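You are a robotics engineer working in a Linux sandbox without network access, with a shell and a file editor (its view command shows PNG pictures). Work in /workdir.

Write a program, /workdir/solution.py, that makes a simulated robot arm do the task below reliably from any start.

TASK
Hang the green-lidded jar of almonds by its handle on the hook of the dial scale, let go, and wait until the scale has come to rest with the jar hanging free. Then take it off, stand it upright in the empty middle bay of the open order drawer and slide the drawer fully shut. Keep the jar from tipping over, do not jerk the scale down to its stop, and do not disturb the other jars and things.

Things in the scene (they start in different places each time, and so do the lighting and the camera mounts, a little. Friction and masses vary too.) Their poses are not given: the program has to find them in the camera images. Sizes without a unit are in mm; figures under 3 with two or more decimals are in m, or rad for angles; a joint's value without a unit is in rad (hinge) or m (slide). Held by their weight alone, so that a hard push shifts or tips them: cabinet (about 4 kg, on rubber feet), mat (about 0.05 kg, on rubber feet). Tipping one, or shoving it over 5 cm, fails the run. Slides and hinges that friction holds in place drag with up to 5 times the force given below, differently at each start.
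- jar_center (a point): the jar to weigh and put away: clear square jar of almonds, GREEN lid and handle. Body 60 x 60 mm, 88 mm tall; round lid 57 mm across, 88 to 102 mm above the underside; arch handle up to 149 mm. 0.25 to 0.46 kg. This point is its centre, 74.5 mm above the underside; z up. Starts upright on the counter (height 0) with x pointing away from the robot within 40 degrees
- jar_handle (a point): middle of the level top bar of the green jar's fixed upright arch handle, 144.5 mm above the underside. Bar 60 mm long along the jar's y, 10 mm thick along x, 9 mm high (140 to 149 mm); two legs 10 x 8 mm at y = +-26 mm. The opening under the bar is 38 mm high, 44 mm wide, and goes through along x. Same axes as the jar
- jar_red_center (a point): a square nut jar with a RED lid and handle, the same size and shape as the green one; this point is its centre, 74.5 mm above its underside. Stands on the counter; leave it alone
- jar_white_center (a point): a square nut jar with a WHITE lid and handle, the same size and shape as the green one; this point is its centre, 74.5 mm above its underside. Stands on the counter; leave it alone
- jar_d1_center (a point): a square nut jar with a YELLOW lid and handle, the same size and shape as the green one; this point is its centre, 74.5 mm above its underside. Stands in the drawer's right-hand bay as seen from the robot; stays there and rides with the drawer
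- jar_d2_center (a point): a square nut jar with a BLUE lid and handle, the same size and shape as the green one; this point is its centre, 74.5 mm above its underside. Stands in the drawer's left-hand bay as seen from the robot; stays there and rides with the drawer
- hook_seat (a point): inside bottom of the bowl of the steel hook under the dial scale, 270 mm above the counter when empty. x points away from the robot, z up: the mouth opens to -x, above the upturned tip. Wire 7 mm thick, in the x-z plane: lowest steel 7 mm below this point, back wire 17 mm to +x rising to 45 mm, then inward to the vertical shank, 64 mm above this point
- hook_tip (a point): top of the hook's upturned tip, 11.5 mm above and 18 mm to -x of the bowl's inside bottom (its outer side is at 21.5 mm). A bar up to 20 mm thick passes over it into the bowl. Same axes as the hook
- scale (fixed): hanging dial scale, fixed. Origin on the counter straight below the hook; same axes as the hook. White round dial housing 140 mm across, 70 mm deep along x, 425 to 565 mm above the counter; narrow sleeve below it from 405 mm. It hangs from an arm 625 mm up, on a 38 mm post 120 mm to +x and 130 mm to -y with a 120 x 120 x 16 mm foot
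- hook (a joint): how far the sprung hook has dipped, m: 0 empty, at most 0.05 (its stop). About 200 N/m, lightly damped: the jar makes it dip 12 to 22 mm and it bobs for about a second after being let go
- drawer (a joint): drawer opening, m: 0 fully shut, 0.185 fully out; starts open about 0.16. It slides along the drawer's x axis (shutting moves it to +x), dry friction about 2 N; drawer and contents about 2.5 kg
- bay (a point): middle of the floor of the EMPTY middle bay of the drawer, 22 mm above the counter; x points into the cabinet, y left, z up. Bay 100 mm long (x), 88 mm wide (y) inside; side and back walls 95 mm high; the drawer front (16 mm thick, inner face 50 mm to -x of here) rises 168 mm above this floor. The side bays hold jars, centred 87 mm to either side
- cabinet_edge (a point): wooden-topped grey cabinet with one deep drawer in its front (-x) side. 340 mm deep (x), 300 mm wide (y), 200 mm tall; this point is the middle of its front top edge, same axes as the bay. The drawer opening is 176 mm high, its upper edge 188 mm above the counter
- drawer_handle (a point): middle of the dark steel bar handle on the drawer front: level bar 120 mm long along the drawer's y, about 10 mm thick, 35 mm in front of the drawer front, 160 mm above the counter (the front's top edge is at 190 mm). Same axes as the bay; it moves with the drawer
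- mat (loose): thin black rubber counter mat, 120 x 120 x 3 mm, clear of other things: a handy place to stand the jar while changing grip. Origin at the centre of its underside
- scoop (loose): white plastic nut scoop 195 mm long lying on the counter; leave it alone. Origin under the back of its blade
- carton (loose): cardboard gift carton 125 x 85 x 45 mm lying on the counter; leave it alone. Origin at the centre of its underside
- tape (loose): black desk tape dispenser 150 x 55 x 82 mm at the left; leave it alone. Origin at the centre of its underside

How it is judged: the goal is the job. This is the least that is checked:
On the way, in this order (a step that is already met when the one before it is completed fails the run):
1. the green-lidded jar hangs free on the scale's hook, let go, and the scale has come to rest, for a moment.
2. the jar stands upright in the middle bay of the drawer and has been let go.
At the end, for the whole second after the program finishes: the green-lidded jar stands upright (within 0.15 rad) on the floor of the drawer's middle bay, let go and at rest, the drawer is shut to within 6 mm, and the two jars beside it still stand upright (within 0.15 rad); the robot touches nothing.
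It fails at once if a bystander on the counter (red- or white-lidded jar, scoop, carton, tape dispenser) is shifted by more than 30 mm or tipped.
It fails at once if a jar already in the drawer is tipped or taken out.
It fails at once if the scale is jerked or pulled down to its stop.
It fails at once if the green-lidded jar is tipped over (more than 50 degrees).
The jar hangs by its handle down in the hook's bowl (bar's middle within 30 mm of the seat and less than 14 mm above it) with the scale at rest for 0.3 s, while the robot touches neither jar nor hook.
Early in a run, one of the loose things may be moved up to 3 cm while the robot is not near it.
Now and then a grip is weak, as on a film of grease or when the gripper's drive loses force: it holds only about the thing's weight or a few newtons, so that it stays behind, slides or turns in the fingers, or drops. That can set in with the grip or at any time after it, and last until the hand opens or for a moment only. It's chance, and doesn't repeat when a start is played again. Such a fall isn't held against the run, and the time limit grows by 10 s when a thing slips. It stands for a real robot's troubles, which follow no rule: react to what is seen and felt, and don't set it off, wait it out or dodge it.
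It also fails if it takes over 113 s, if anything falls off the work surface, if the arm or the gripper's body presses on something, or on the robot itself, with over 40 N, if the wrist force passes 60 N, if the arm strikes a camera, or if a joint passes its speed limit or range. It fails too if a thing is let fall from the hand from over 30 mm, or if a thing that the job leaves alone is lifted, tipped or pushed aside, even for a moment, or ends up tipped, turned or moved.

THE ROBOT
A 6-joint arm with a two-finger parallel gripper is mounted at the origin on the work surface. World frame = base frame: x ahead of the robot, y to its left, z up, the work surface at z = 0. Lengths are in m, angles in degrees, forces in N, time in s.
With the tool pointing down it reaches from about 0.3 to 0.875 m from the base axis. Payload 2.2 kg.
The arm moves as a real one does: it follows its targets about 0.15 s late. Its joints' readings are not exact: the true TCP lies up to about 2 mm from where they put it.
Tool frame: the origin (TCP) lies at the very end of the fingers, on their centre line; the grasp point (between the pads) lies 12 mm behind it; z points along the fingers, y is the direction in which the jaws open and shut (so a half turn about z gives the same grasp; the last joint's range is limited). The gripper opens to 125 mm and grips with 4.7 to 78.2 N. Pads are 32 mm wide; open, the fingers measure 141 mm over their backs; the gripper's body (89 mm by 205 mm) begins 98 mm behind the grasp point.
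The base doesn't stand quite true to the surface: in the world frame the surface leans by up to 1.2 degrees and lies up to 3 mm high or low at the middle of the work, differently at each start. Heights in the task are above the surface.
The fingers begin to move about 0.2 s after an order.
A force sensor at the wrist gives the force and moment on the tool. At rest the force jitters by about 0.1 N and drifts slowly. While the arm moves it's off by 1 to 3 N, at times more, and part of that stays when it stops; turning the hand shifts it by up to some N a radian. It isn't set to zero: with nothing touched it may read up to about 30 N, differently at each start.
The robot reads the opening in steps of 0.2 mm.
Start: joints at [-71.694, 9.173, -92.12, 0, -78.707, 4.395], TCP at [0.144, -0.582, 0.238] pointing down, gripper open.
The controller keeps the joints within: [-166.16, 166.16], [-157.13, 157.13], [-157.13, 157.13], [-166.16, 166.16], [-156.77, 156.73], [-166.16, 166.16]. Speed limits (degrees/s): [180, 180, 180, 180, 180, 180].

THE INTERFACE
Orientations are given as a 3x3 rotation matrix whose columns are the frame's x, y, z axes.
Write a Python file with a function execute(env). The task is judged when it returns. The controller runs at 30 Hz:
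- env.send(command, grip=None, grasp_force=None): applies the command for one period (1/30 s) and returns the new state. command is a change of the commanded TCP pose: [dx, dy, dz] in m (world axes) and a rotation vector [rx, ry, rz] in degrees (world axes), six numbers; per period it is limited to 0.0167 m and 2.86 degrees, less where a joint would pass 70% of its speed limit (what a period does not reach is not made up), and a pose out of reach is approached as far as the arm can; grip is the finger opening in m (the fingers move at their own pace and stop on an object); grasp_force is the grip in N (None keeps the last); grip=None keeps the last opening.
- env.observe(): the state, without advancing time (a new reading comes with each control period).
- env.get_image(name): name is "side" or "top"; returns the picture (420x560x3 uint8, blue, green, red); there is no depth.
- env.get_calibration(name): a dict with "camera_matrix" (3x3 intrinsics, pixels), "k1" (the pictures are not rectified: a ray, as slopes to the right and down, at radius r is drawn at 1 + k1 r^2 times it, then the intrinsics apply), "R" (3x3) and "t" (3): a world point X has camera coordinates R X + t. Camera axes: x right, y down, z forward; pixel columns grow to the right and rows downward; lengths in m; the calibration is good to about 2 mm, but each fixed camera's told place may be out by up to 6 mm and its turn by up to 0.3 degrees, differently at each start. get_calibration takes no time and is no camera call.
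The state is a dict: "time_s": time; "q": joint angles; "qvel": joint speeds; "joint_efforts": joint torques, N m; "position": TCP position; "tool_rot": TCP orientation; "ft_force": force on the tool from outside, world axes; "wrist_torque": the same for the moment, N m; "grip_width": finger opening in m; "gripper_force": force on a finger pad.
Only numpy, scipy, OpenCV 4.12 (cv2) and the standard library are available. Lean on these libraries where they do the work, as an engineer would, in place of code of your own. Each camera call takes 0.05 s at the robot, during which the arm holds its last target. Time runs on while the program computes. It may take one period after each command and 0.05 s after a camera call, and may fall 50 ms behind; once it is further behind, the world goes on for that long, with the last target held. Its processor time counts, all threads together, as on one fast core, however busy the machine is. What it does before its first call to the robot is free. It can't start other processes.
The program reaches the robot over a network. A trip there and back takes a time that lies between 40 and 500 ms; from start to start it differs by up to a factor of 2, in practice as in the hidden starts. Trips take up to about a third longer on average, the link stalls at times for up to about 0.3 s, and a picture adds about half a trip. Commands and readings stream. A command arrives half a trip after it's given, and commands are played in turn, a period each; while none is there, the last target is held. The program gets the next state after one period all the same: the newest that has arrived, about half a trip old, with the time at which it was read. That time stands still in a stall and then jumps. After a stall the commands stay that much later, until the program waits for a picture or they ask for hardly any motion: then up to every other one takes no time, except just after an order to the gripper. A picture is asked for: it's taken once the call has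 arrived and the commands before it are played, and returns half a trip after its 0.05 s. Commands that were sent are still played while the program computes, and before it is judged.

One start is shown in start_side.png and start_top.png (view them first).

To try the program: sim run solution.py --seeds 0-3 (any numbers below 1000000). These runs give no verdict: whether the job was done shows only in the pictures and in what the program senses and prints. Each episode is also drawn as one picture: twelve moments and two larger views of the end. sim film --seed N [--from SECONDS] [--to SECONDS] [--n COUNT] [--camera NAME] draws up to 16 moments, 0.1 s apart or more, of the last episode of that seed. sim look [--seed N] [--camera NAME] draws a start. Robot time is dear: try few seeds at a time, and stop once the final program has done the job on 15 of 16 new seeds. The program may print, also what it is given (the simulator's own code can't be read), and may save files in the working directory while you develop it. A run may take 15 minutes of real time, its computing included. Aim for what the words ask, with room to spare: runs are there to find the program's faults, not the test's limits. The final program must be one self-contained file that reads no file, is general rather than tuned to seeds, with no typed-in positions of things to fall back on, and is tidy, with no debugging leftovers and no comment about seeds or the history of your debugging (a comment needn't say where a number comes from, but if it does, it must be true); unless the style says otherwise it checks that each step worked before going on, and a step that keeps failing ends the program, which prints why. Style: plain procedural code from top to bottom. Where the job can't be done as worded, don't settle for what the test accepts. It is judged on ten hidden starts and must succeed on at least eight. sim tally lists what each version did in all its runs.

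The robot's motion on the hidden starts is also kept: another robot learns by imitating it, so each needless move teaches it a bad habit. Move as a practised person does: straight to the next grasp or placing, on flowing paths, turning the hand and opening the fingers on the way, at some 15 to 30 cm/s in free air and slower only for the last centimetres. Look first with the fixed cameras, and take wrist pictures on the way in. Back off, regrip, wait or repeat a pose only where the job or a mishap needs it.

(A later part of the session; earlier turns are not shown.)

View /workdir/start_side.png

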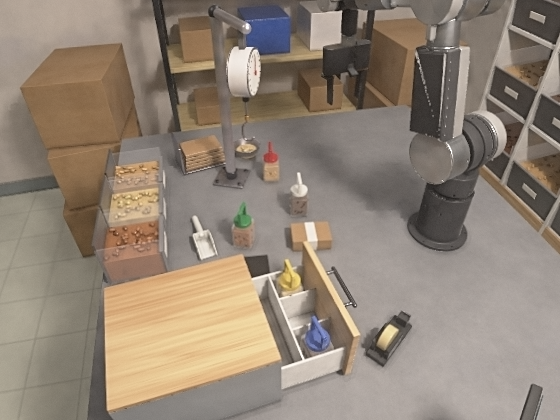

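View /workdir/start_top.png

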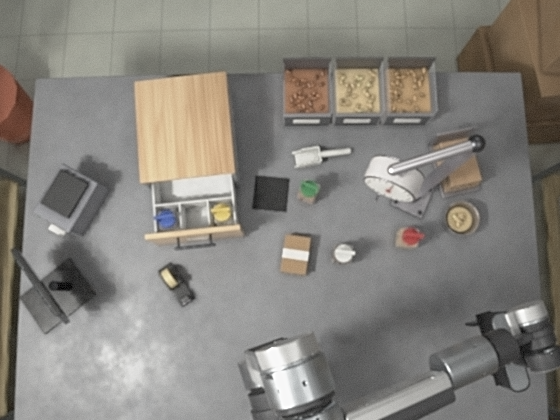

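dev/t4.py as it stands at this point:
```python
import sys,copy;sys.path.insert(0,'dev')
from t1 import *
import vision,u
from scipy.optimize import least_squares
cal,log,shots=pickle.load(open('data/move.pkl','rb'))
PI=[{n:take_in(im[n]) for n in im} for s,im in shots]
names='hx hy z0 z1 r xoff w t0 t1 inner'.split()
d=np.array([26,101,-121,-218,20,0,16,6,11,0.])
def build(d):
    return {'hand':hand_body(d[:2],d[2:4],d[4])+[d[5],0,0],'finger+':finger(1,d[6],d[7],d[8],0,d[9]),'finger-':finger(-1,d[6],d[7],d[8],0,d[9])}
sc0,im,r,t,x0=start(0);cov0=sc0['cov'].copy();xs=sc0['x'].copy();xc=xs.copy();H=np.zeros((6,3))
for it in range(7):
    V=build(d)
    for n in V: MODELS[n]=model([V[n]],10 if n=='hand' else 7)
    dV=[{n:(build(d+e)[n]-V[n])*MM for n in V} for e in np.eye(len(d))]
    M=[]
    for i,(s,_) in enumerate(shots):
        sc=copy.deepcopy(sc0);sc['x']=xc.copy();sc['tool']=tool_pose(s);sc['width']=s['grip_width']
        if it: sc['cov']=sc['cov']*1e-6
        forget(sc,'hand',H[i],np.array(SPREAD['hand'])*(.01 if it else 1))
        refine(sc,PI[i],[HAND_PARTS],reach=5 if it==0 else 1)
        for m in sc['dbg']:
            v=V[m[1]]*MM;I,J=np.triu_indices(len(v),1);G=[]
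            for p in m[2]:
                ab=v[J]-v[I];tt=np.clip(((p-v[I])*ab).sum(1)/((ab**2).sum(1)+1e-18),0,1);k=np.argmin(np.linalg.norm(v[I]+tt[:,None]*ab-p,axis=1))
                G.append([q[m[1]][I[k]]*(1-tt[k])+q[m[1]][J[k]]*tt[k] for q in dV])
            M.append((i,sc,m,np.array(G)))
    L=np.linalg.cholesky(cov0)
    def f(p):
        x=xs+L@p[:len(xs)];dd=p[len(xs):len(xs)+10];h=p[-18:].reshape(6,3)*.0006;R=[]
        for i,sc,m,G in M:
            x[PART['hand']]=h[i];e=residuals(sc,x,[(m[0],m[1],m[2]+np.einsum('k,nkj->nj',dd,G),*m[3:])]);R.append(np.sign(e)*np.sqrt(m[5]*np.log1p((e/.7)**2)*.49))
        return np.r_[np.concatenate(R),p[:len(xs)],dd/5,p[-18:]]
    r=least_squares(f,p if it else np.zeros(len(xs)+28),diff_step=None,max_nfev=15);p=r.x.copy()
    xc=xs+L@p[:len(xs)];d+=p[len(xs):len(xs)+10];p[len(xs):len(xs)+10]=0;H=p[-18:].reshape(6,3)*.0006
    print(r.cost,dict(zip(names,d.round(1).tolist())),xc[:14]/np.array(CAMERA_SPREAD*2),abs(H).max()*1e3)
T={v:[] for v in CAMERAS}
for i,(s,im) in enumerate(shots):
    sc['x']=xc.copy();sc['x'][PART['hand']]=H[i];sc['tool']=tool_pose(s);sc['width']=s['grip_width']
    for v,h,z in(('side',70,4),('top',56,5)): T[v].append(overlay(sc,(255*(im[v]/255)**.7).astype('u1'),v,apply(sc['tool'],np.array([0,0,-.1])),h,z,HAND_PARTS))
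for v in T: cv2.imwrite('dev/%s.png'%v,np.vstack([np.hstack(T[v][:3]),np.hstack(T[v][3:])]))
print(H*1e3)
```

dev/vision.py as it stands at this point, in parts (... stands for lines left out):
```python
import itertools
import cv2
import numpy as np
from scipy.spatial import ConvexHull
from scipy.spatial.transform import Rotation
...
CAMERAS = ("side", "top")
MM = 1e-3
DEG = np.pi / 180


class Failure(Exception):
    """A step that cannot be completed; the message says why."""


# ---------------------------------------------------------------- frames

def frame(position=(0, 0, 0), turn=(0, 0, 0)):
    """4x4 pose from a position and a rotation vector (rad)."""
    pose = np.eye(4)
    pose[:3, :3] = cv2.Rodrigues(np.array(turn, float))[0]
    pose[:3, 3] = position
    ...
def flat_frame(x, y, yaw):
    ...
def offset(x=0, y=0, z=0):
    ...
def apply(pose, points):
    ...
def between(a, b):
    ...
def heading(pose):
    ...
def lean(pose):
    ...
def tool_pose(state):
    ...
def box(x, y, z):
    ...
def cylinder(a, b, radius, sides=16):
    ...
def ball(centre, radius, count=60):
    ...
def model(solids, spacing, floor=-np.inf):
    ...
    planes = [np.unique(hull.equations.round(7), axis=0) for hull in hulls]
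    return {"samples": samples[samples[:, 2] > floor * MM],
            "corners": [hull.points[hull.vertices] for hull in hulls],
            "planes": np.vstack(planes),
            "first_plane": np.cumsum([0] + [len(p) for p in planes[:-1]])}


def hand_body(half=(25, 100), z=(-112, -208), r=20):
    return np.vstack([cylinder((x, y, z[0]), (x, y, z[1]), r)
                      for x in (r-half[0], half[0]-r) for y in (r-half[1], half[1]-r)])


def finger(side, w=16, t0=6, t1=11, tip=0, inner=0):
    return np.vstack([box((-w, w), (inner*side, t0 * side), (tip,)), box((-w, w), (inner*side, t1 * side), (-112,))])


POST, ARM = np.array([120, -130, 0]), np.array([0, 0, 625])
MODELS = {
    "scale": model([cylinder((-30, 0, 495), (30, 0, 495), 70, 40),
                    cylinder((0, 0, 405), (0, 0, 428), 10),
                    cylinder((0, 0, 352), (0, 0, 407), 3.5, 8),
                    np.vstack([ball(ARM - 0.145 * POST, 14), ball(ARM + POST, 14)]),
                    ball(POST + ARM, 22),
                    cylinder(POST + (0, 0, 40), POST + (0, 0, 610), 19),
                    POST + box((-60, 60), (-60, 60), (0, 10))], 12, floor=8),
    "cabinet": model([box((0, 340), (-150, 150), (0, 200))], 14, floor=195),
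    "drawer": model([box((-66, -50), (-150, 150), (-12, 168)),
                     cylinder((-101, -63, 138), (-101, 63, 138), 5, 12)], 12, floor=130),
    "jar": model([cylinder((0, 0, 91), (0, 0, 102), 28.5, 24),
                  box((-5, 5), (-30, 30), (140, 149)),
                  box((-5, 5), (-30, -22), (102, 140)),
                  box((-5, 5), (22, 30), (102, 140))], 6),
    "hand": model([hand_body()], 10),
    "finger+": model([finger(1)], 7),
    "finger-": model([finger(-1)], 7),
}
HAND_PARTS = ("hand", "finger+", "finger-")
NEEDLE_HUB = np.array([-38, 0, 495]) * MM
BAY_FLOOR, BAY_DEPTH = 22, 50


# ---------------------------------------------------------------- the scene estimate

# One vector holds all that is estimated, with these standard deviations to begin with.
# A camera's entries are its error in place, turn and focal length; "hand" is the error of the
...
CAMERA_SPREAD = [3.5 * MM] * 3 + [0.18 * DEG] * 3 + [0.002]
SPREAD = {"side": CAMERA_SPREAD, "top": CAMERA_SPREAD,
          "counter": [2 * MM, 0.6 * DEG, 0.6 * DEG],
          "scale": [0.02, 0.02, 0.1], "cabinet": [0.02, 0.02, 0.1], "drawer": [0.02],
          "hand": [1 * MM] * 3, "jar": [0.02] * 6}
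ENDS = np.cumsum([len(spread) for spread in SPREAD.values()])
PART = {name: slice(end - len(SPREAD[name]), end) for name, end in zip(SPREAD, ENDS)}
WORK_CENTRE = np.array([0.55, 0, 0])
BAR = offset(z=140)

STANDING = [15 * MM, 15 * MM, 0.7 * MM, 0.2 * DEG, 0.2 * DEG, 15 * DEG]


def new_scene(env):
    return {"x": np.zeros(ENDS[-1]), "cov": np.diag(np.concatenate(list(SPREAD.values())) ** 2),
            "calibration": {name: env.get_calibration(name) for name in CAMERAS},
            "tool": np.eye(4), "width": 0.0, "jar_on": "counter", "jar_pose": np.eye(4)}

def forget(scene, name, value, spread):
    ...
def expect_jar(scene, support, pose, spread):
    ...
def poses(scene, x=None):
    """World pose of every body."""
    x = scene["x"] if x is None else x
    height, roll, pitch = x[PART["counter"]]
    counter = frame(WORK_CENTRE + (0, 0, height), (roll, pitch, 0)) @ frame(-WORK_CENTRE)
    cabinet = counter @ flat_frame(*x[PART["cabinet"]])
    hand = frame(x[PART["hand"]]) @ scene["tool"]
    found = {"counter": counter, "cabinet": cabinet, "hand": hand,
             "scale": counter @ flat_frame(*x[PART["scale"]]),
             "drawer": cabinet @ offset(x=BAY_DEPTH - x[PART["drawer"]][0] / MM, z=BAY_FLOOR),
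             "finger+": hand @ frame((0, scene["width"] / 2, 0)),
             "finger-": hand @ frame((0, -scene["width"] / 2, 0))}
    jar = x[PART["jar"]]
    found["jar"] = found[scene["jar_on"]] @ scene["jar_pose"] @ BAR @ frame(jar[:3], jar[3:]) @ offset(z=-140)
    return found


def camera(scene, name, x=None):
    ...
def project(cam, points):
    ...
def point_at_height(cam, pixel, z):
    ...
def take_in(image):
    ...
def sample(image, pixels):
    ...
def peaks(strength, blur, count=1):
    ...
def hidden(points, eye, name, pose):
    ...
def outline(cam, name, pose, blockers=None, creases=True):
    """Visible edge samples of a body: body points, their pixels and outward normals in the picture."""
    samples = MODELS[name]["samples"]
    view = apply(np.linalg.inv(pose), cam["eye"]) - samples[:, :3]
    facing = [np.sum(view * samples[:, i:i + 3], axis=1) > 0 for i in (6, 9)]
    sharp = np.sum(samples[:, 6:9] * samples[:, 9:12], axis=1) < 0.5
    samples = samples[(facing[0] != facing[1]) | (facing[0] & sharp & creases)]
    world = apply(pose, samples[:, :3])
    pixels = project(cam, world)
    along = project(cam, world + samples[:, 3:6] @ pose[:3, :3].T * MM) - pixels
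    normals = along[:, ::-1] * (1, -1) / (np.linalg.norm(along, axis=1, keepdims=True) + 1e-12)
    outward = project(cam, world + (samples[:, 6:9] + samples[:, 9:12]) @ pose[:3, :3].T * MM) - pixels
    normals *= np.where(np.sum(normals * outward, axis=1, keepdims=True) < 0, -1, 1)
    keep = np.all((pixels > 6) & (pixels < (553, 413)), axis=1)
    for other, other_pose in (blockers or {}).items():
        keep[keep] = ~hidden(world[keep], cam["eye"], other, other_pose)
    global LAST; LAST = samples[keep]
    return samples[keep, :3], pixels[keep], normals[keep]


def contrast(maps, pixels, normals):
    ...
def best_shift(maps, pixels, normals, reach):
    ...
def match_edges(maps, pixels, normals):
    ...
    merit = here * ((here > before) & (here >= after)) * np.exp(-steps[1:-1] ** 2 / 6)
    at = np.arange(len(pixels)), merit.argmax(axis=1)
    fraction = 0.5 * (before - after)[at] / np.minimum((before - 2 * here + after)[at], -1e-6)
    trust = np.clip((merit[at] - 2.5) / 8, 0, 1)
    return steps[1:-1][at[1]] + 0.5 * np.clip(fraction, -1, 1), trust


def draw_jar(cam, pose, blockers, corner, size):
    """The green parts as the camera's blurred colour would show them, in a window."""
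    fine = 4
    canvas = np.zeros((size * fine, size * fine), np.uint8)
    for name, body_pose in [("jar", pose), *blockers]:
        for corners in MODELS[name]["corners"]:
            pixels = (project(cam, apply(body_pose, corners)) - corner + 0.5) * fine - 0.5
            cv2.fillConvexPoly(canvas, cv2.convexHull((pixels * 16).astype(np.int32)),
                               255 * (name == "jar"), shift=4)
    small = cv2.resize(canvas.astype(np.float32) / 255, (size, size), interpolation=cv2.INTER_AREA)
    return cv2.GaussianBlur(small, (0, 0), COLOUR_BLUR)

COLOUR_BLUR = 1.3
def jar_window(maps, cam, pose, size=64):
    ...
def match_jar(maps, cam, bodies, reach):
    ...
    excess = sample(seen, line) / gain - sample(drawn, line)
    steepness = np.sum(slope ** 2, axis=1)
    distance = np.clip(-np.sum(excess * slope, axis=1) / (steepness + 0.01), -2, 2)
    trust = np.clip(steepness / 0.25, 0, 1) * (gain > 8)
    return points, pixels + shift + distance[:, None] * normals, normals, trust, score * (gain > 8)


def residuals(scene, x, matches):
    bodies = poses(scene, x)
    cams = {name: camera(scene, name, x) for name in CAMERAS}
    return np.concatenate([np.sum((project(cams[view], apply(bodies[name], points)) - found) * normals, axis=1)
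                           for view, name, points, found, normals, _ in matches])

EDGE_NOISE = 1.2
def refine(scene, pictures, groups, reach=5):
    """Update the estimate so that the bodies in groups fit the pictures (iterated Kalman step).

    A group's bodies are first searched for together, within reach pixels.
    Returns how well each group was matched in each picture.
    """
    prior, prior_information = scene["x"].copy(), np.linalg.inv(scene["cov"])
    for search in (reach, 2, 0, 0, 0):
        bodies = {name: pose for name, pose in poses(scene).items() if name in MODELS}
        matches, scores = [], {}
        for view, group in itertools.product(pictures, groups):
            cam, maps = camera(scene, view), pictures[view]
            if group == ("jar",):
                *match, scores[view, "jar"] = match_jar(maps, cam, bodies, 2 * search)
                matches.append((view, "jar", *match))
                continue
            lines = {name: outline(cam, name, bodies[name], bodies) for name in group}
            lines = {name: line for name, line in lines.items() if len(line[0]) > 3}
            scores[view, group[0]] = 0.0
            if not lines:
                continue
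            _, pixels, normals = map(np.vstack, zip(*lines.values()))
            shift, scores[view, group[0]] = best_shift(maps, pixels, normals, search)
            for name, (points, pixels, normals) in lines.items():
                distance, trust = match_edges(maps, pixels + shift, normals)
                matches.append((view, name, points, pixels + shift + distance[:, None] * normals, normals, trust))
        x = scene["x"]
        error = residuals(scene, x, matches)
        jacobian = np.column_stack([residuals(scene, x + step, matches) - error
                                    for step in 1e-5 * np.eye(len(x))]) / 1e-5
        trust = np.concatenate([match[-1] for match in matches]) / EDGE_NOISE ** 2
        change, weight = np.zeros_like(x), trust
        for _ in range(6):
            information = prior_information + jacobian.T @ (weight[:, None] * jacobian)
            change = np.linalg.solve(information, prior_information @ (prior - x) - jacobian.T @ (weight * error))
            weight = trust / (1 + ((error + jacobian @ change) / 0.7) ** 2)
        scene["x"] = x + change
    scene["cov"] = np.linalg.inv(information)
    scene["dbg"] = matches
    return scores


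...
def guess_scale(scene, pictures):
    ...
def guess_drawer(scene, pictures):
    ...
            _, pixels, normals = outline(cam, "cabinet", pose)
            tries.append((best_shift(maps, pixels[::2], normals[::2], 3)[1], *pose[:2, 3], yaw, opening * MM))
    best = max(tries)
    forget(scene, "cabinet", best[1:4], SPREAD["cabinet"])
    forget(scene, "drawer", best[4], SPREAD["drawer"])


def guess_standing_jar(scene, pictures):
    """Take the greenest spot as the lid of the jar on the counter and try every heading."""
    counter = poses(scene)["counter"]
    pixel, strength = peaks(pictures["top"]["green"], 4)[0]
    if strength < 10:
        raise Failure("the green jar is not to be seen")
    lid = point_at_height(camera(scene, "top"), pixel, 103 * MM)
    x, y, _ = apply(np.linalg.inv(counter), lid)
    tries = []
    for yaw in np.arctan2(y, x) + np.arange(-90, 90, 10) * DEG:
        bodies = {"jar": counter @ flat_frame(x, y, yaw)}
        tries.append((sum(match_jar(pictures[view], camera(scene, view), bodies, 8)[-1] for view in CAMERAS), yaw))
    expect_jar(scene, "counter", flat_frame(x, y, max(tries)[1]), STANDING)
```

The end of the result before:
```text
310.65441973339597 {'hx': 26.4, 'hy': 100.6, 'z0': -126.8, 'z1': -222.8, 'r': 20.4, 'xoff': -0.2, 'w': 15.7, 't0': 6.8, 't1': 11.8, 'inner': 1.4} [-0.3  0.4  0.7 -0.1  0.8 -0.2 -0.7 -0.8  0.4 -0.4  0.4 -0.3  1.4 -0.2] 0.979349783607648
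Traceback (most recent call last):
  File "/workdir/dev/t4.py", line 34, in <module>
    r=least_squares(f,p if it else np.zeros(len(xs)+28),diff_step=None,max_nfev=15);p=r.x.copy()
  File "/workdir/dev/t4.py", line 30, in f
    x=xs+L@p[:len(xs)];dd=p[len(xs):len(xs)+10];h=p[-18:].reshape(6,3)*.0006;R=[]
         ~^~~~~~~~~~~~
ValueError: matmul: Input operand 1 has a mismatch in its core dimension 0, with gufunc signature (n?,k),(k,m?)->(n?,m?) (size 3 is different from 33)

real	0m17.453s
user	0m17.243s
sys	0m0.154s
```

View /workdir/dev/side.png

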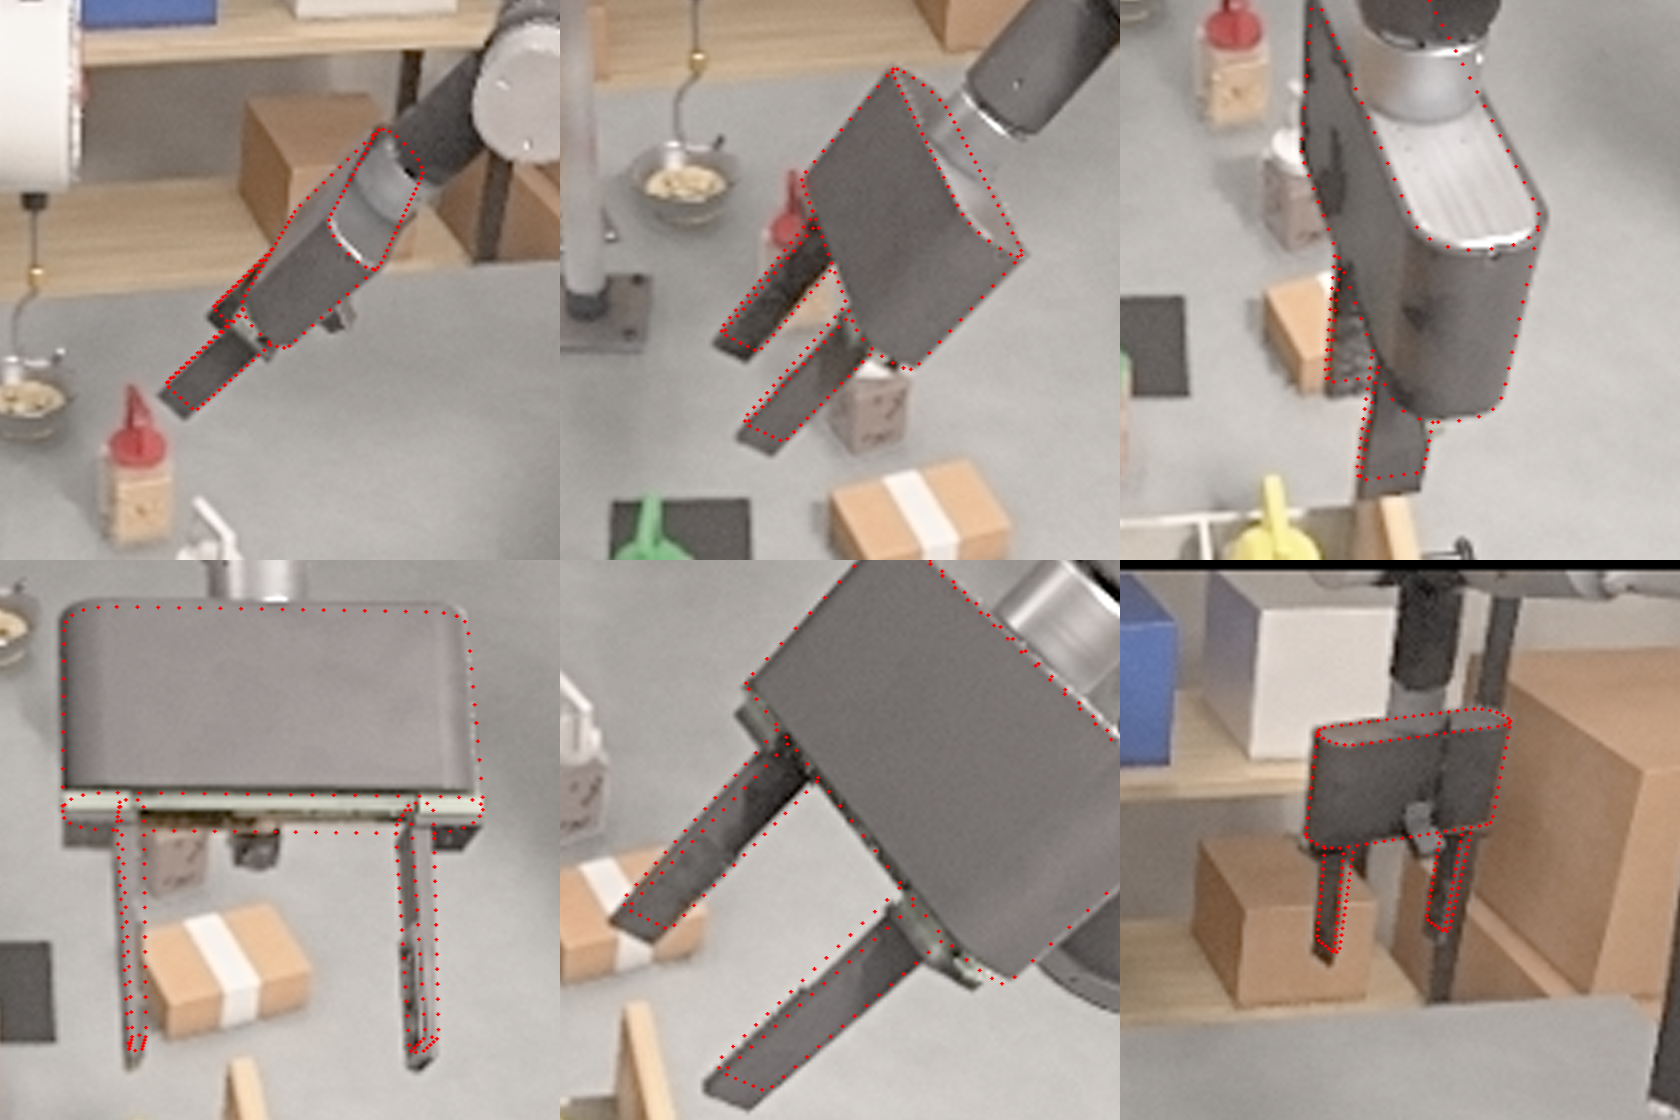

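```bash
cd /workdir; sed -i 's/for p in m\[2\]:/for pt in m[2]:/; s/((p-v\[I\])/((pt-v[I])/; s/\*ab-p,axis/*ab-pt,axis/; s/range(7)/range(5)/; s/d=np.array(\[26,101,-121,-218,20,0,16,6,11,0.\])/d=np.array([26.4,100.6,-126,-223,20,0,16,6.8,11.8,1.])/' dev/t4.py; export OMP_NUM_THREADS=1 OPENBLAS_NUM_THREADS=1; time python3 dev/t4.py
```

View /workdir/dev/side.png

```text
292.89343530200034 {'hx': 26.6, 'hy': 100.4, 'z0': -127.9, 'z1': -223.6, 'r': 20.2, 'xoff': -0.1, 'w': 15.6, 't0': 7.2, 't1': 12.1, 'inner': 1.5} [-0.5  0.3  0.9 -0.   0.8 -0.1 -0.7 -0.7  0.3 -0.4  0.5 -0.2  1.4 -0.2] 0.774036122485716
289.6463406698471 {'hx': 26.6, 'hy': 100.4, 'z0': -128.5, 'z1': -223.9, 'r': 20.3, 'xoff': -0.1, 'w': 15.6, 't0': 7.2, 't1': 12.1, 'inner': 1.6} [-0.5  0.2  0.9  0.   0.8 -0.1 -0.8 -0.7  0.3 -0.4  0.5 -0.2  1.4 -0.2] 0.7573027889192837
288.6538967156833 {'hx': 26.6, 'hy': 100.4, 'z0': -128.6, 'z1': -224.0, 'r': 20.3, 'xoff': -0.2, 'w': 15.6, 't0': 7.2, 't1': 12.1, 'inner': 1.7} [-0.5  0.2  0.9  0.   0.8 -0.  -0.8 -0.7  0.3 -0.4  0.5 -0.2  1.4 -0.2] 0.7442566401731314
287.63241897784866 {'hx': 26.6, 'hy': 100.4, 'z0': -128.6, 'z1': -224.0, 'r': 20.3, 'xoff': -0.2, 'w': 15.7, 't0': 7.2, 't1': 12.1, 'inner': 1.7} [-0.5  0.2  0.9  0.   0.8 -0.  -0.8 -0.7  0.3 -0.4  0.5 -0.2  1.4 -0.2] 0.7437559954807128
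287.347815303902 {'hx': 26.6, 'hy': 100.5, 'z0': -128.6, 'z1': -224.0, 'r': 20.3, 'xoff': -0.2, 'w': 15.7, 't0': 7.2, 't1': 12.0, 'inner': 1.7} [-0.5  0.2  0.9  0.   0.8 -0.  -0.8 -0.7  0.3 -0.4  0.5 -0.2  1.4 -0.2] 0.7435664166668051
[[-0.1 -0.5  0.1]
 [-0.7  0.4 -0.1]
 [-0.1 -0.1 -0.4]
 [ 0.5  0.4  0.7]
 [ 0.2 -0.2 -0. ]
 [ 0.4 -0.  -0.7]]

real	0m42.312s
user	0m42.064s
sys	0m0.212s
```

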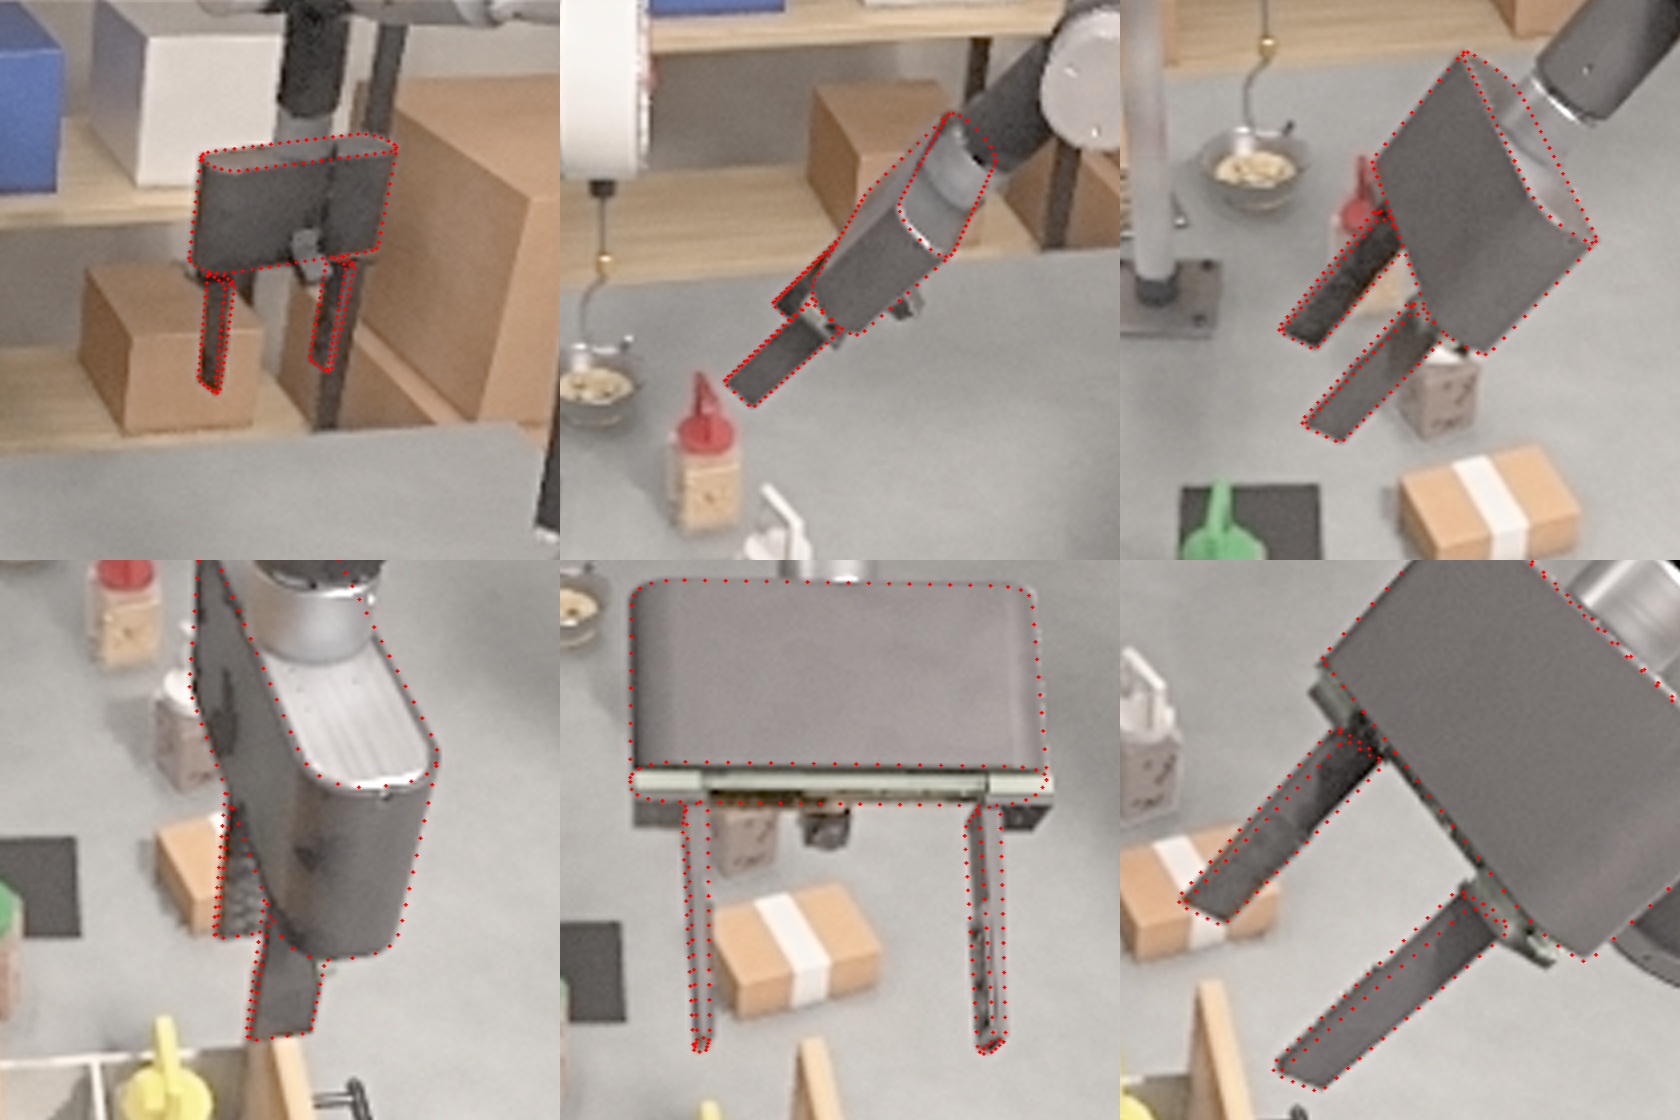

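```bash
cd /workdir; python3 - <<'E'
s=open('dev/vision.py').read()
import re
a=s.index('def hand_body');b=s.index('POST, ARM')
s=s[:a]+'''def finger(side):
    return np.vstack([box((-16, 16), (1.5 * side, 7 * side), (0,)),
                      box((-16, 16), (1.5 * side, 12 * side), (-112,))])


'''+s[b:]
s=s.replace('''    "hand": model([hand_body()], 10),''','''    "hand": model([np.vstack([cylinder((x, y, -128.5), (x, y, -224), 20)
                              for x in (-6.5, 6.5) for y in (-80.5, 80.5)])], 10),''')
s=s.replace("    global LAST; LAST = samples[keep]\n","")
a=s.index('def draw_jar');b=s.index('def residuals')
s=s[:a]+'''def solids_before(eye, bodies):
    """World corners of the solids that may hide the jar: no face has both the jar and the eye outside it."""
    points = np.vstack([apply(bodies["jar"], np.vstack(MODELS["jar"]["corners"])), eye])
    solids = []
    for name in bodies.keys() - {"jar"}:
        shape = MODELS[name]
        height = apply(np.linalg.inv(bodies[name]), points) @ shape["planes"][:, :3].T + shape["planes"][:, 3]
        behind = np.maximum.reduceat(height.min(axis=0), shape["first_plane"]) > -3 * MM
        solids += [apply(bodies[name], corners) for corners in itertools.compress(shape["corners"], ~behind)]
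    return solids


def draw_jar(cam, bodies, corner, size):
    """The jar's green parts in a square window, blurred as the cameras blur colour."""
    fine = 4
    canvas = np.zeros((size * fine, size * fine), np.uint8)
    green = [apply(bodies["jar"], corners) for corners in MODELS["jar"]["corners"]]
    for solids, value in ((green, 255), (solids_before(cam["eye"], bodies), 0)):
        for corners in solids:
            pixels = (project(cam, corners) - corner + 0.5) * fine - 0.5
            cv2.fillConvexPoly(canvas, cv2.convexHull((pixels * 16).astype(np.int32)), value, shift=4)
    small = cv2.resize(canvas.astype(np.float32) / 255, (size, size), interpolation=cv2.INTER_AREA)
    return cv2.GaussianBlur(small, (0, 0), 1.3)


def compare_jar(maps, cam, bodies, reach, size=72):
    """Slide a drawing of the jar over the picture's greenness.

    Returns the best correlation, its shift, and the window's corner, greenness and drawing.
    """
    corner = np.round(project(cam, apply(bodies["jar"], LID[None]))[0]) - size // 2
    seen = cv2.getRectSubPix(maps["green"], (size, size), tuple(corner + (size - 1) / 2))
    seen = np.maximum(seen - max(np.median(seen), 0), 0)
    drawn = draw_jar(cam, bodies, corner, size)
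    if drawn.sum() < 15 or seen.max() < 10:
        return 0.0, np.zeros(2), corner, seen, drawn
    _, score, _, where = cv2.minMaxLoc(cv2.matchTemplate(np.pad(seen, reach), drawn, cv2.TM_CCORR_NORMED))
    return score, np.subtract(where, reach), corner, seen, drawn


def match_jar(maps, cam, bodies, reach):
    """Score of the jar's fit in one picture, and the matches along its green outline."""
    points, pixels, normals = outline(cam, "jar", bodies["jar"], bodies, creases=False)
    score, shift, corner, seen, drawn = compare_jar(maps, cam, bodies, reach)
    if score < 0.5 or len(points) < 4:
        return score, []
    seen = cv2.warpAffine(seen, np.c_[np.eye(2), -shift], seen.shape)
    seen *= np.sum(drawn ** 2) / np.sum(seen * drawn)
    line = (pixels - corner)[:, None] + np.arange(-1.5, 1.6, 0.5)[:, None] * normals[:, None]
    slope = sample(drawn, line + 0.5 * normals[:, None]) - sample(drawn, line - 0.5 * normals[:, None])
    steepness = np.sum(slope ** 2, axis=1)
    distance = np.clip(-np.sum(sample(seen - drawn, line) * slope, axis=1) / (steepness + 0.01), -2, 2)
    trust = np.clip(steepness / 0.25, 0, 1)
    return score, [("jar", points, pixels + shift + distance[:, None] * normals, normals, trust)]


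def match_body(maps, cam, bodies, name, reach):
    """Score of a body's fit in one picture, and its matches: (part, points, pixels, normals, trust)."""
    if name == "jar":
        return match_jar(maps, cam, bodies, 3 * reach)
    lines = {part: outline(cam, part, bodies[part], bodies) for part in (HAND_PARTS if name == "hand" else [name])}
    lines = {part: line for part, line in lines.items() if len(line[0]) > 3}
    if not lines:
        return 0.0, []
    _, pixels, normals = map(np.vstack, zip(*lines.values()))
    shift, score = best_shift(maps, pixels, normals, reach)
    matches = []
    for part, (points, pixels, normals) in lines.items():
        distance, trust = match_edges(maps, pixels + shift, normals)
        matches.append((part, points, pixels + shift + distance[:, None] * normals, normals, trust))
    return score, matches


'''+s[b:]
a=s.index('EDGE_NOISE = 1.2');b=s.index('        x = scene["x"]\n        error')
s=s[:a]+'''

def refine(scene, pictures, names):
    """Fit the named bodies to the pictures by a robust iterated Kalman step; returns their scores per camera."""
    prior, prior_information = scene["x"].copy(), np.linalg.inv(scene["cov"])
    for reach in (5, 2, 0, 0):
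        bodies = {name: pose for name, pose in poses(scene).items() if name in MODELS}
        matches, scores = [], {name: [] for name in names}
        for view, name in itertools.product(CAMERAS, names):
            score, found = match_body(pictures[view], camera(scene, view), bodies, name, reach)
            scores[name].append(score)
            matches += [(view, *match) for match in found]
'''+s[b:]
s=s.replace('BAY_FLOOR, BAY_DEPTH','LID = np.array([0, 0, 105]) * MM\nEDGE_NOISE = 1.2  # px\nBAY_FLOOR, BAY_DEPTH',1)
s=s[:s.index('def guess_standing_jar')]
open('dev/vision.py','w').write(s)
E
cat > dev/task.py <<'E'
def guess_standing_jar(scene, pictures, floor=0.0, spread=STANDING):
    """Take the greenest spot as the lid of a jar standing at height floor, and try every heading."""
    bodies = poses(scene)
    counter = bodies["counter"]
    pixel, strength = peaks(pictures["top"]["green"], 4)[0]
    if strength < 8:
        raise Failure("the green jar is not to be seen")
    x, y, _ = apply(np.linalg.inv(counter), point_at_height(camera(scene, "top"), pixel, floor + LID[2]))
    tries = []
    for yaw in np.arctan2(y, x) + np.arange(-90, 90, 12) * DEG:
        shown = {"jar": counter @ frame((x, y, floor), (0, 0, yaw)), **{n: bodies[n] for n in HAND_PARTS}}
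        tries.append((sum(compare_jar(pictures[v], camera(scene, v), shown, 8)[0] for v in CAMERAS), yaw))
    expect_jar(scene, "counter", frame((x, y, floor), (0, 0, max(tries)[1])), spread)


def jar_seen(scores):
    return max(scores["jar"]) > 0.85 and min(scores["jar"]) > 0.6


# ---------------------------------------------------------------- moving the arm

PERIOD = 1 / 30
FAST, BRISK, SLOW, CREEP = 0.27, 0.13, 0.055, 0.015  # m/s
TURN_RATE = 55 * DEG
OPEN, NARROW, SQUEEZE, HANDLE_WIDTH = 92 * MM, 76 * MM, 40 * MM, 60 * MM
GRIP_FORCE = 40


def step(robot, target=None):
    """Command one period, towards target or holding still; notices a jar that has left the fingers."""
    before = robot["target"]
    target = before if target is None else target
    turn = Rotation.from_matrix(target[:3, :3] @ before[:3, :3].T).as_rotvec(degrees=True)
    robot["target"] = target
    robot["state"] = robot["env"].send(np.r_[target[:3, 3] - before[:3, 3], turn],
                                       grip=robot["grip"], grasp_force=robot["force"])
    if robot["holding"] and robot["state"]["grip_width"] < HANDLE_WIDTH - 6 * MM:
        raise Mishap("the jar has slipped out of the fingers")
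    return robot["state"]


def glide(robot, path, force_limit=np.inf):
    """Move through (tool pose, speed) waypoints in one smooth motion with rounded corners.

    Stops early and returns False when the wrist force changes by more than force_limit.
    """
    start = Rotation.from_matrix(robot["target"][:3, :3])
    knots, times = [np.r_[robot["target"][:3, 3], 0, 0, 0]], [0]
    for pose, speed in path:
        knots.append(np.r_[pose[:3, 3], (Rotation.from_matrix(pose[:3, :3]) * start.inv()).as_rotvec()])
        change = knots[-1] - knots[-2]
        times.append(times[-1] + max(np.linalg.norm(change[:3]) / speed, np.linalg.norm(change[3:]) / TURN_RATE, 1e-3))
    window = np.hanning(15)[1:-1]
    ticks = np.arange(2 - len(window), times[-1] / PERIOD + len(window)) * PERIOD
    track = np.column_stack([np.convolve(np.interp(ticks, times, values), window / window.sum(), "valid")
                             for values in np.transpose(knots)])
    unloaded = robot["state"]["ft_force"]
    for point in track:
        pose = frame(point[:3], point[3:])
        pose[:3, :3] = pose[:3, :3] @ start.as_matrix()
        if np.linalg.norm(step(robot, pose)["ft_force"] - unloaded) > force_limit:
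            return False
    return True


def wait_until(robot, done, timeout):
    """Hold still until done(state) is true, or for timeout seconds."""
    for _ in range(round(timeout / PERIOD)):
        if done(step(robot)):
            return True
    return False


def arrive(robot, within=1.5 * MM):
    """Wait for the lagging arm to catch up with its target."""
    wait_until(robot, lambda s: np.linalg.norm(s["position"] - robot["target"][:3, 3]) < within, 1.0)


def look(robot, scene):
    """Pictures from both cameras with the arm at rest, and the hand's pose to go with them."""
    env = robot["env"]
    images = {name: env.get_image(name) for name in CAMERAS[::-1]}
    robot["state"] = env.observe()
    robot["target"] = scene["tool"] = tool_pose(robot["state"])
    scene["width"] = robot["state"]["grip_width"]
    forget(scene, "hand", scene["x"][PART["hand"]] / 2, SPREAD["hand"])
    return {name: take_in(image) for name, image in images.items()}


def reading_for(scene, hand):
    """The tool pose to command so that the hand truly comes to the given pose."""
    return frame(-scene["x"][PART["hand"]]) @ hand


def carrying(scene, path):
    """Turn a path of the held jar into a path of the tool."""
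    bodies = poses(scene)
    hold = between(bodies["jar"], bodies["hand"])
    return [(reading_for(scene, jar @ hold), speed) for jar, speed in path]


def slanted(pitch):
    """Hand pointing along +x and pitch degrees downward, jaws opening along y."""
    return frame(turn=(0, (pitch - 90) * DEG, 0)) @ np.diag([1, -1, -1, 1])


# ---------------------------------------------------------------- the steps of the job

# The fingers pinch the handle's legs from outside. Slanted at 58 degrees, the hand passes both
# under the dial and over the drawer front, so this one grasp serves for the whole job.
GRASP = offset(z=138) @ slanted(58) @ offset(z=22)
STAND_OFF = offset(z=-85)
SEAT = offset(z=270 - 140)  # the jar with its bar in the unloaded hook, in the scale's axes
THREAD = 21  # bar this far above the seat: the hook is midway between bar and lid
DIP = 17
IN_BAY = offset(x=5)  # a little to the back, for room between the fingers and the drawer front
PUSH = offset(x=-101, z=138) @ slanted(80) @ offset(x=-21, z=22)  # fingers against the drawer's handle


def grip_handle(robot, scene):
    """Close on the handle and take the jar as held from here on."""
    robot["grip"], robot["force"] = SQUEEZE, GRIP_FORCE
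    wait_until(robot, lambda s: s["gripper_force"] > 0.7 * GRIP_FORCE or s["grip_width"] < SQUEEZE + 5 * MM, 1.8)
    if abs(robot["state"]["grip_width"] - HANDLE_WIDTH) > 4 * MM:
        raise Mishap("the fingers did not close on the handle")
    robot["holding"] = True
    scene["tool"] = tool_pose(robot["state"])
    bodies = poses(scene)
    bar = between(bodies["hand"], bodies["jar"] @ BAR)
    pitch = np.arctan2(-bar[0, 2], -bar[2, 2])
    squared = frame((bar[0, 3], 0, bar[2, 3]), (0, pitch, 0)) @ np.diag([1, -1, -1, 1])
    expect_jar(scene, "hand", squared @ offset(z=-140), HELD)


def let_go(robot, opening):
    robot["holding"], robot["grip"] = False, opening
    if not wait_until(robot, lambda s: s["grip_width"] > opening - 3 * MM, 2.5):
        raise Failure("the fingers do not open")


def reach_in(robot, scene):
    """Slide the open fingers along their own axis to either side of the handle."""
    grasp = reading_for(scene, poses(scene)["jar"] @ GRASP)
    if not glide(robot, [(grasp @ offset(z=-55), BRISK), (grasp @ offset(z=-15), BRISK), (grasp, SLOW)], 10):
        raise Mishap("the hand touched something on the way to the handle")


def pick_up(robot, scene):
    robot["grip"] = OPEN
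    glide(robot, [(reading_for(scene, poses(scene)["jar"] @ GRASP @ STAND_OFF), FAST)])
    arrive(robot)
    pictures = look(robot, scene)
    guess_standing_jar(scene, pictures, scene["jar_pose"][2, 3] + scene["x"][PART["jar"]][2])
    scores = refine(scene, pictures, ["hand", "jar"])
    note(robot, scene, "pregrasp", scores)
    if not jar_seen(scores):
        raise Mishap("the jar is not standing where it was")
    reach_in(robot, scene)
    grip_handle(robot, scene)


def check_hold(robot, scene, also=()):
    """Stop, look and measure how the jar sits in the fingers; returns how far it has slid down."""
    arrive(robot)
    scores = refine(scene, look(robot, scene), ["hand", "jar", *also])
    note(robot, scene, "hold", scores)
    if not jar_seen(scores):
        raise Mishap("the jar is not to be seen in the hand")
    return -scene["x"][PART["jar"]][2]


def hang(robot, scene):
    """Carry the jar round to the front of the hook, thread the handle on, lower it and let go."""
    bodies = poses(scene)
    jar, seat = bodies["jar"], bodies["scale"] @ SEAT
    x, y, _ = between(seat, jar)[:3, 3] / MM
    turned = frame(turn=(0, 0, heading(between(seat, jar)) / 2))
    glide(robot, carrying(scene, [(jar @ offset(z=10), SLOW), (jar @ offset(z=60), FAST),
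                                  (seat @ offset(min(x, -85), 0.75 * y, 50) @ turned, FAST),
                                  (seat @ offset(-78, 0.1 * y, 48), FAST),
                                  (seat @ offset(x=-68, z=34), BRISK)]))
    slid = check_hold(robot, scene, ["scale"])
    # If the jar has slid, the hand rides higher and has to lean back further to clear the dial.
    lean_back = BAR @ frame(turn=(0, -np.interp(slid, [10 * MM, 30 * MM], [0, 6 * DEG]), 0)) @ offset(z=-140)
    seat = poses(scene)["scale"] @ SEAT
    if not glide(robot, carrying(scene, [(seat @ offset(x=-52, z=THREAD) @ lean_back, BRISK),
                                         (seat @ offset(x=-1, z=THREAD) @ lean_back, SLOW),
                                         (seat, SLOW), (seat @ offset(z=-DIP), SLOW)]), 14):
        raise Mishap("the handle caught on the hook")
    let_go(robot, OPEN)
    expect_jar(scene, "scale", SEAT @ offset(z=-DIP), HANGING)


def wait_for_rest(robot, scene):
    """Check that the jar hangs in the bowl and watch it until it keeps still."""
    env = robot["env"]
    pictures = look(robot, scene)
    guess_drawer(scene, pictures)
    refine(scene, pictures, ["cabinet", "drawer"])
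    spots = project(camera(scene, "side"), apply(poses(scene)["jar"], np.array([[0, 0, 40], [0, 0, 95]]) * MM))
    spots = spots.astype(np.float32)
    reference, deadline = None, robot["state"]["time_s"] + 15
    while True:
        grey = cv2.cvtColor(env.get_image("side"), cv2.COLOR_BGR2GRAY)
        now = env.observe()["time_s"]
        if reference is not None:
            moved = cv2.calcOpticalFlowPyrLK(reference, grey, spots, None, winSize=(15, 15), maxLevel=1)[0] - spots
            print("  rest", now, moved.ravel().round(2))
        if reference is None or np.abs(moved).max() > STILL:
            reference, since, count = grey, now, 0
        count += 1
        if count >= 3 and now - since > 0.6:
            break
        if now > deadline:
            raise Failure("the scale does not come to rest")
    scores = refine(scene, look(robot, scene), ["hand", "jar"])
    note(robot, scene, "hanging", scores)
    bodies = poses(scene)
    x, y, z = between(bodies["scale"] @ SEAT @ BAR, bodies["jar"] @ BAR)[:3, 3] / MM
    if not (jar_seen(scores) and abs(x) < 10 and abs(y) < 20 and -32 < z < -5):
        raise Mishap("the jar does not hang in the hook's bowl")
    print(f"The jar hangs at rest; the hook has dipped {-z:.0f} mm.")


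def take_off(robot, scene):
    """Grip the hanging jar; returns the path that lifts it out of the hook."""
    grasp = reading_for(scene, poses(scene)["jar"] @ GRASP)
    gap = between(grasp, robot["target"])[:3, 3]
    if np.linalg.norm(gap) > 40 * MM:
        glide(robot, [(grasp @ STAND_OFF, FAST)])
        reach_in(robot, scene)
    elif np.linalg.norm(gap) > 7 * MM or abs(gap[1]) > 3 * MM:
        glide(robot, [(grasp, SLOW)])
    grip_handle(robot, scene)
    bodies = poses(scene)
    seat = bodies["scale"] @ SEAT
    seat = seat @ offset(y=between(seat, bodies["jar"])[1, 3] / MM)
    return [(seat, SLOW), (seat @ offset(x=-1, z=THREAD), SLOW), (seat @ offset(x=-25, z=THREAD), SLOW),
            (seat @ offset(x=-58, z=THREAD + 1), BRISK), (seat @ offset(-78, 25, 50), BRISK)]


def stand_in_bay(robot, scene, lift):
    """Follow the lift, carry the jar over the drawer's side, and stand it in the middle bay."""
    spot = poses(scene)["drawer"] @ IN_BAY
    x, y, _ = between(spot, lift[-1][0])[:3, 3] / MM
    beside = np.clip(230 / np.hypot(x, y), 0, 1)
    turned = frame(turn=(0, 0, beside * heading(between(spot, lift[-1][0]))))
    if not glide(robot, carrying(scene, [*lift, (spot @ offset(beside * x, beside * y, 200) @ turned, FAST),
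                                         (spot @ offset(z=195), FAST), (spot @ offset(z=130), BRISK)]), 20):
        raise Mishap("the jar caught on something on the way to the drawer")
    check_hold(robot, scene)
    spot = poses(scene)["drawer"] @ IN_BAY
    glide(robot, carrying(scene, [(spot @ offset(z=105), BRISK), (spot @ offset(z=22), BRISK),
                                  (spot @ offset(z=5), SLOW), (spot @ offset(z=-0.5), CREEP)]), 12)
    let_go(robot, NARROW)
    expect_jar(scene, "drawer", IN_BAY, PLACED)
    scores = refine(scene, look(robot, scene), ["hand", "jar"])
    note(robot, scene, "placed", scores)
    if not (jar_seen(scores) and in_bay(scene)):
        raise Mishap("the jar does not stand in the bay")


def in_bay(scene):
    bodies = poses(scene)
    jar = between(bodies["drawer"], bodies["jar"])
    return np.all(np.abs(jar[:3, 3]) < np.array([26, 20, 8]) * MM) and lean(jar) < 0.15


def shut_drawer(robot, scene):
    """Come down in front of the handle, push the drawer home, draw back and check."""
    bodies = poses(scene)
    drawer, shut = bodies["drawer"], bodies["cabinet"] @ offset(x=BAY_DEPTH, z=BAY_FLOOR)
    touch, home = (reading_for(scene, pose @ PUSH) for pose in (drawer, shut))
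    along = lambda pose, x, z=0: frame(shut[:3, :3] @ [x * MM, 0, z * MM]) @ pose
    glide(robot, [(robot["target"] @ offset(z=-25), BRISK), (robot["target"] @ offset(z=-100), FAST),
                  (along(touch, -22, 72), FAST), (along(touch, -16), BRISK), (along(touch, 6), SLOW),
                  (along(home, -22), BRISK), (along(home, -6), SLOW)], 35)
    glide(robot, [(along(home, 3), CREEP)], 15)
    arrive(robot)
    print("  short", between(shut, tool_pose(robot["state"]))[0, 3] - between(shut, home)[0, 3])
    glide(robot, [(along(home, -10), SLOW), (along(home, -50, 40), BRISK)])
    arrive(robot)
    pictures = look(robot, scene)
    forget(scene, "drawer", 0, [5 * MM])
    scores = refine(scene, pictures, ["drawer"])
    note(robot, scene, "shut", scores)


def note(robot, scene, what, scores):
    b = poses(scene)
    print("%.1f %s" % (robot["state"]["time_s"], what), {k: np.round(v, 2).tolist() for k, v in scores.items()},
          "jar", (scene["x"][PART["jar"]] * np.repeat([1e3, 57.3], 3)).round(1), "hand", (scene["x"][PART["hand"]] * 1e3).round(1),
          "drawer %.1f" % (scene["x"][PART["drawer"]][0] * 1e3))
    robot["env"].keep(what, scene)


def execute(env):
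    robot = {"env": env, "grip": None, "force": None, "holding": False}
    scene = new_scene(env)
    try:
        pictures = look(robot, scene)
        guess_scale(scene, pictures)
        guess_drawer(scene, pictures)
        guess_standing_jar(scene, pictures)
        note(robot, scene, "survey", refine(scene, pictures, ["scale", "cabinet", "drawer", "jar"]))
        pick_up(robot, scene)
        hang(robot, scene)
        wait_for_rest(robot, scene)
        stand_in_bay(robot, scene, take_off(robot, scene))
        shut_drawer(robot, scene)
    except (Failure, Mishap) as reason:
        print("Stopped:", reason)
E
python3 - <<'E'
s=open('/workdir/dev/vision.py').read()
s=s.replace('''# ---------------------------------------------------------------- frames''','''class Mishap(Exception):
    """A step went wrong in a way that a fresh look and another try may put right."""


# ---------------------------------------------------------------- frames''')
s=s.replace('''STANDING = [15 * MM, 15 * MM, 0.7 * MM, 0.2 * DEG, 0.2 * DEG, 15 * DEG]
''','''# How far the jar may be from its expected pose: place of its bar (mm) and turn (degrees), in its own axes.
UNITS = np.repeat([MM, DEG], 3)
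STANDING = UNITS * [15, 15, 1, 0.2, 0.2, 15]
HELD = UNITS * [2.5, 0.7, 10, 0.5, 3, 0.5]
HANGING = UNITS * [3, 4, 8, 2, 2, 4]
PLACED = UNITS * [8, 8, 5, 2, 2, 5]
STILL = 0.12  # px
''')
open('/workdir/dev/vision.py','w').write(s)
E
cat > dev/wrap.py <<'E'

_execute = execute
def execute(env):
    import pickle, copy
    class W:
        log=[];imgs=[];kept=[]
        def send(s,c,grip=None,grasp_force=None):
            st=env.send(c,grip=grip,grasp_force=grasp_force);s.log.append((st,np.array(c),grip,grasp_force));return st
        def observe(s): return env.observe()
        def get_calibration(s,n): return env.get_calibration(n)
        def get_image(s,n):
            im=env.get_image(n);s.imgs.append((n,im,env.observe()));return im
        def keep(s,what,scene): s.kept.append((what,copy.deepcopy(scene),len(s.imgs),len(s.log)))
    w=W()
    try: _execute(w)
    finally:
        k=int(abs(env.get_calibration('top')['t'][0])*1e6)
        pickle.dump((w.log,w.imgs,w.kept),open('data/run_%d.pkl'%k,'wb'));print('key',k)
E
cat dev/vision.py dev/task.py dev/wrap.py > dev/run.py; sim run dev/run.py --seeds 0
```

```text
seed 0: ran (34.8 s, 0.99 s of it while the program computed)
  peaks (forces smoothed over 0.04 s; joint_speed as a share of its limit): {'wrist_N': 10.54, 'joint_speed': 0.31}
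  printed:
    0.4 survey {'scale': [0.58, 0.51], 'cabinet': [0.67, 0.67], 'drawer': [0.73, 0.66], 'jar': [0.98, 0.98]} jar [-1.6 -0.7  0.4 -0.   0.   0.5] hand [0. 0. 0.] drawer 166.0
    5.1 pregrasp {'hand': [0.61, 0.65], 'jar': [0.98, 0.97]} jar [ 5.  -1.1  0.2  0.  -0.  -3. ] hand [ 0.  -0.2 -0.8] drawer 165.9
    10.2 hold {'hand': [0.56, 0.62], 'jar': [0.97, 0.94], 'scale': [0.57, 0.5]} jar [ 0.   0.3 -2.5  0.   0.1  0. ] hand [ 0.1  0.  -0.6] drawer 166.0
      rest 14.0917 [ 0.54 -0.1   0.11 -0.06]
      rest 14.325 [-0.1  -0.09  0.06 -0.2 ]
      rest 14.55 [-0.11  0.26 -0.12  0.23]
      rest 14.7917 [ 0.3  -0.16  0.09 -0.14]
      rest 15.025 [-0.   -0.05 -0.13  0.11]
      rest 15.2667 [ 0.03  0.2   0.08 -0.02]
      rest 15.4917 [-0.09 -0.15  0.08 -0.21]
      rest 15.7333 [-0.03  0.11 -0.04  0.16]
      rest 15.9667 [ 0.04 -0.01 -0.05  0.07]
      rest 16.2083 [ 0.12 -0.05  0.03 -0.08]
      rest 16.4 [0.   0.03 0.01 0.  ]
    16.9 hanging {'hand': [0.57, 0.6], 'jar': [0.94, 0.93]} jar [-0.5 -4.3  1.  -0.4 -1.   5.3] hand [-0.1 -0.2 -0.7] drawer 165.9
    The jar hangs at rest; the hook has dipped 16 mm.
    22.9 hold {'hand': [0.66, 0.59], 'jar': [0.96, 0.9]} jar [ 0.4 -0.   4.6  0.   1.   0. ] hand [ 0.6  0.  -0.5] drawer 166.0
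    25.9 placed {'hand': [0.61, 0.58], 'jar': [0.97, 0.96]} jar [ 2.3  5.1  0.9  0.3  0.7 -2.3] hand [ 0.2  0.2 -0.3] drawer 166.0
      short 0.0010892406720343917
    33.4 shut {'drawer': [0.67, 0.59]} jar [ 2.3  5.   0.9  0.3  0.7 -2.2] hand [ 0.1  0.1 -0.2] drawer -0.6
    key 26518
seed 0 drawn, picture: /workdir/pics/film_20_0.png
1 run
```

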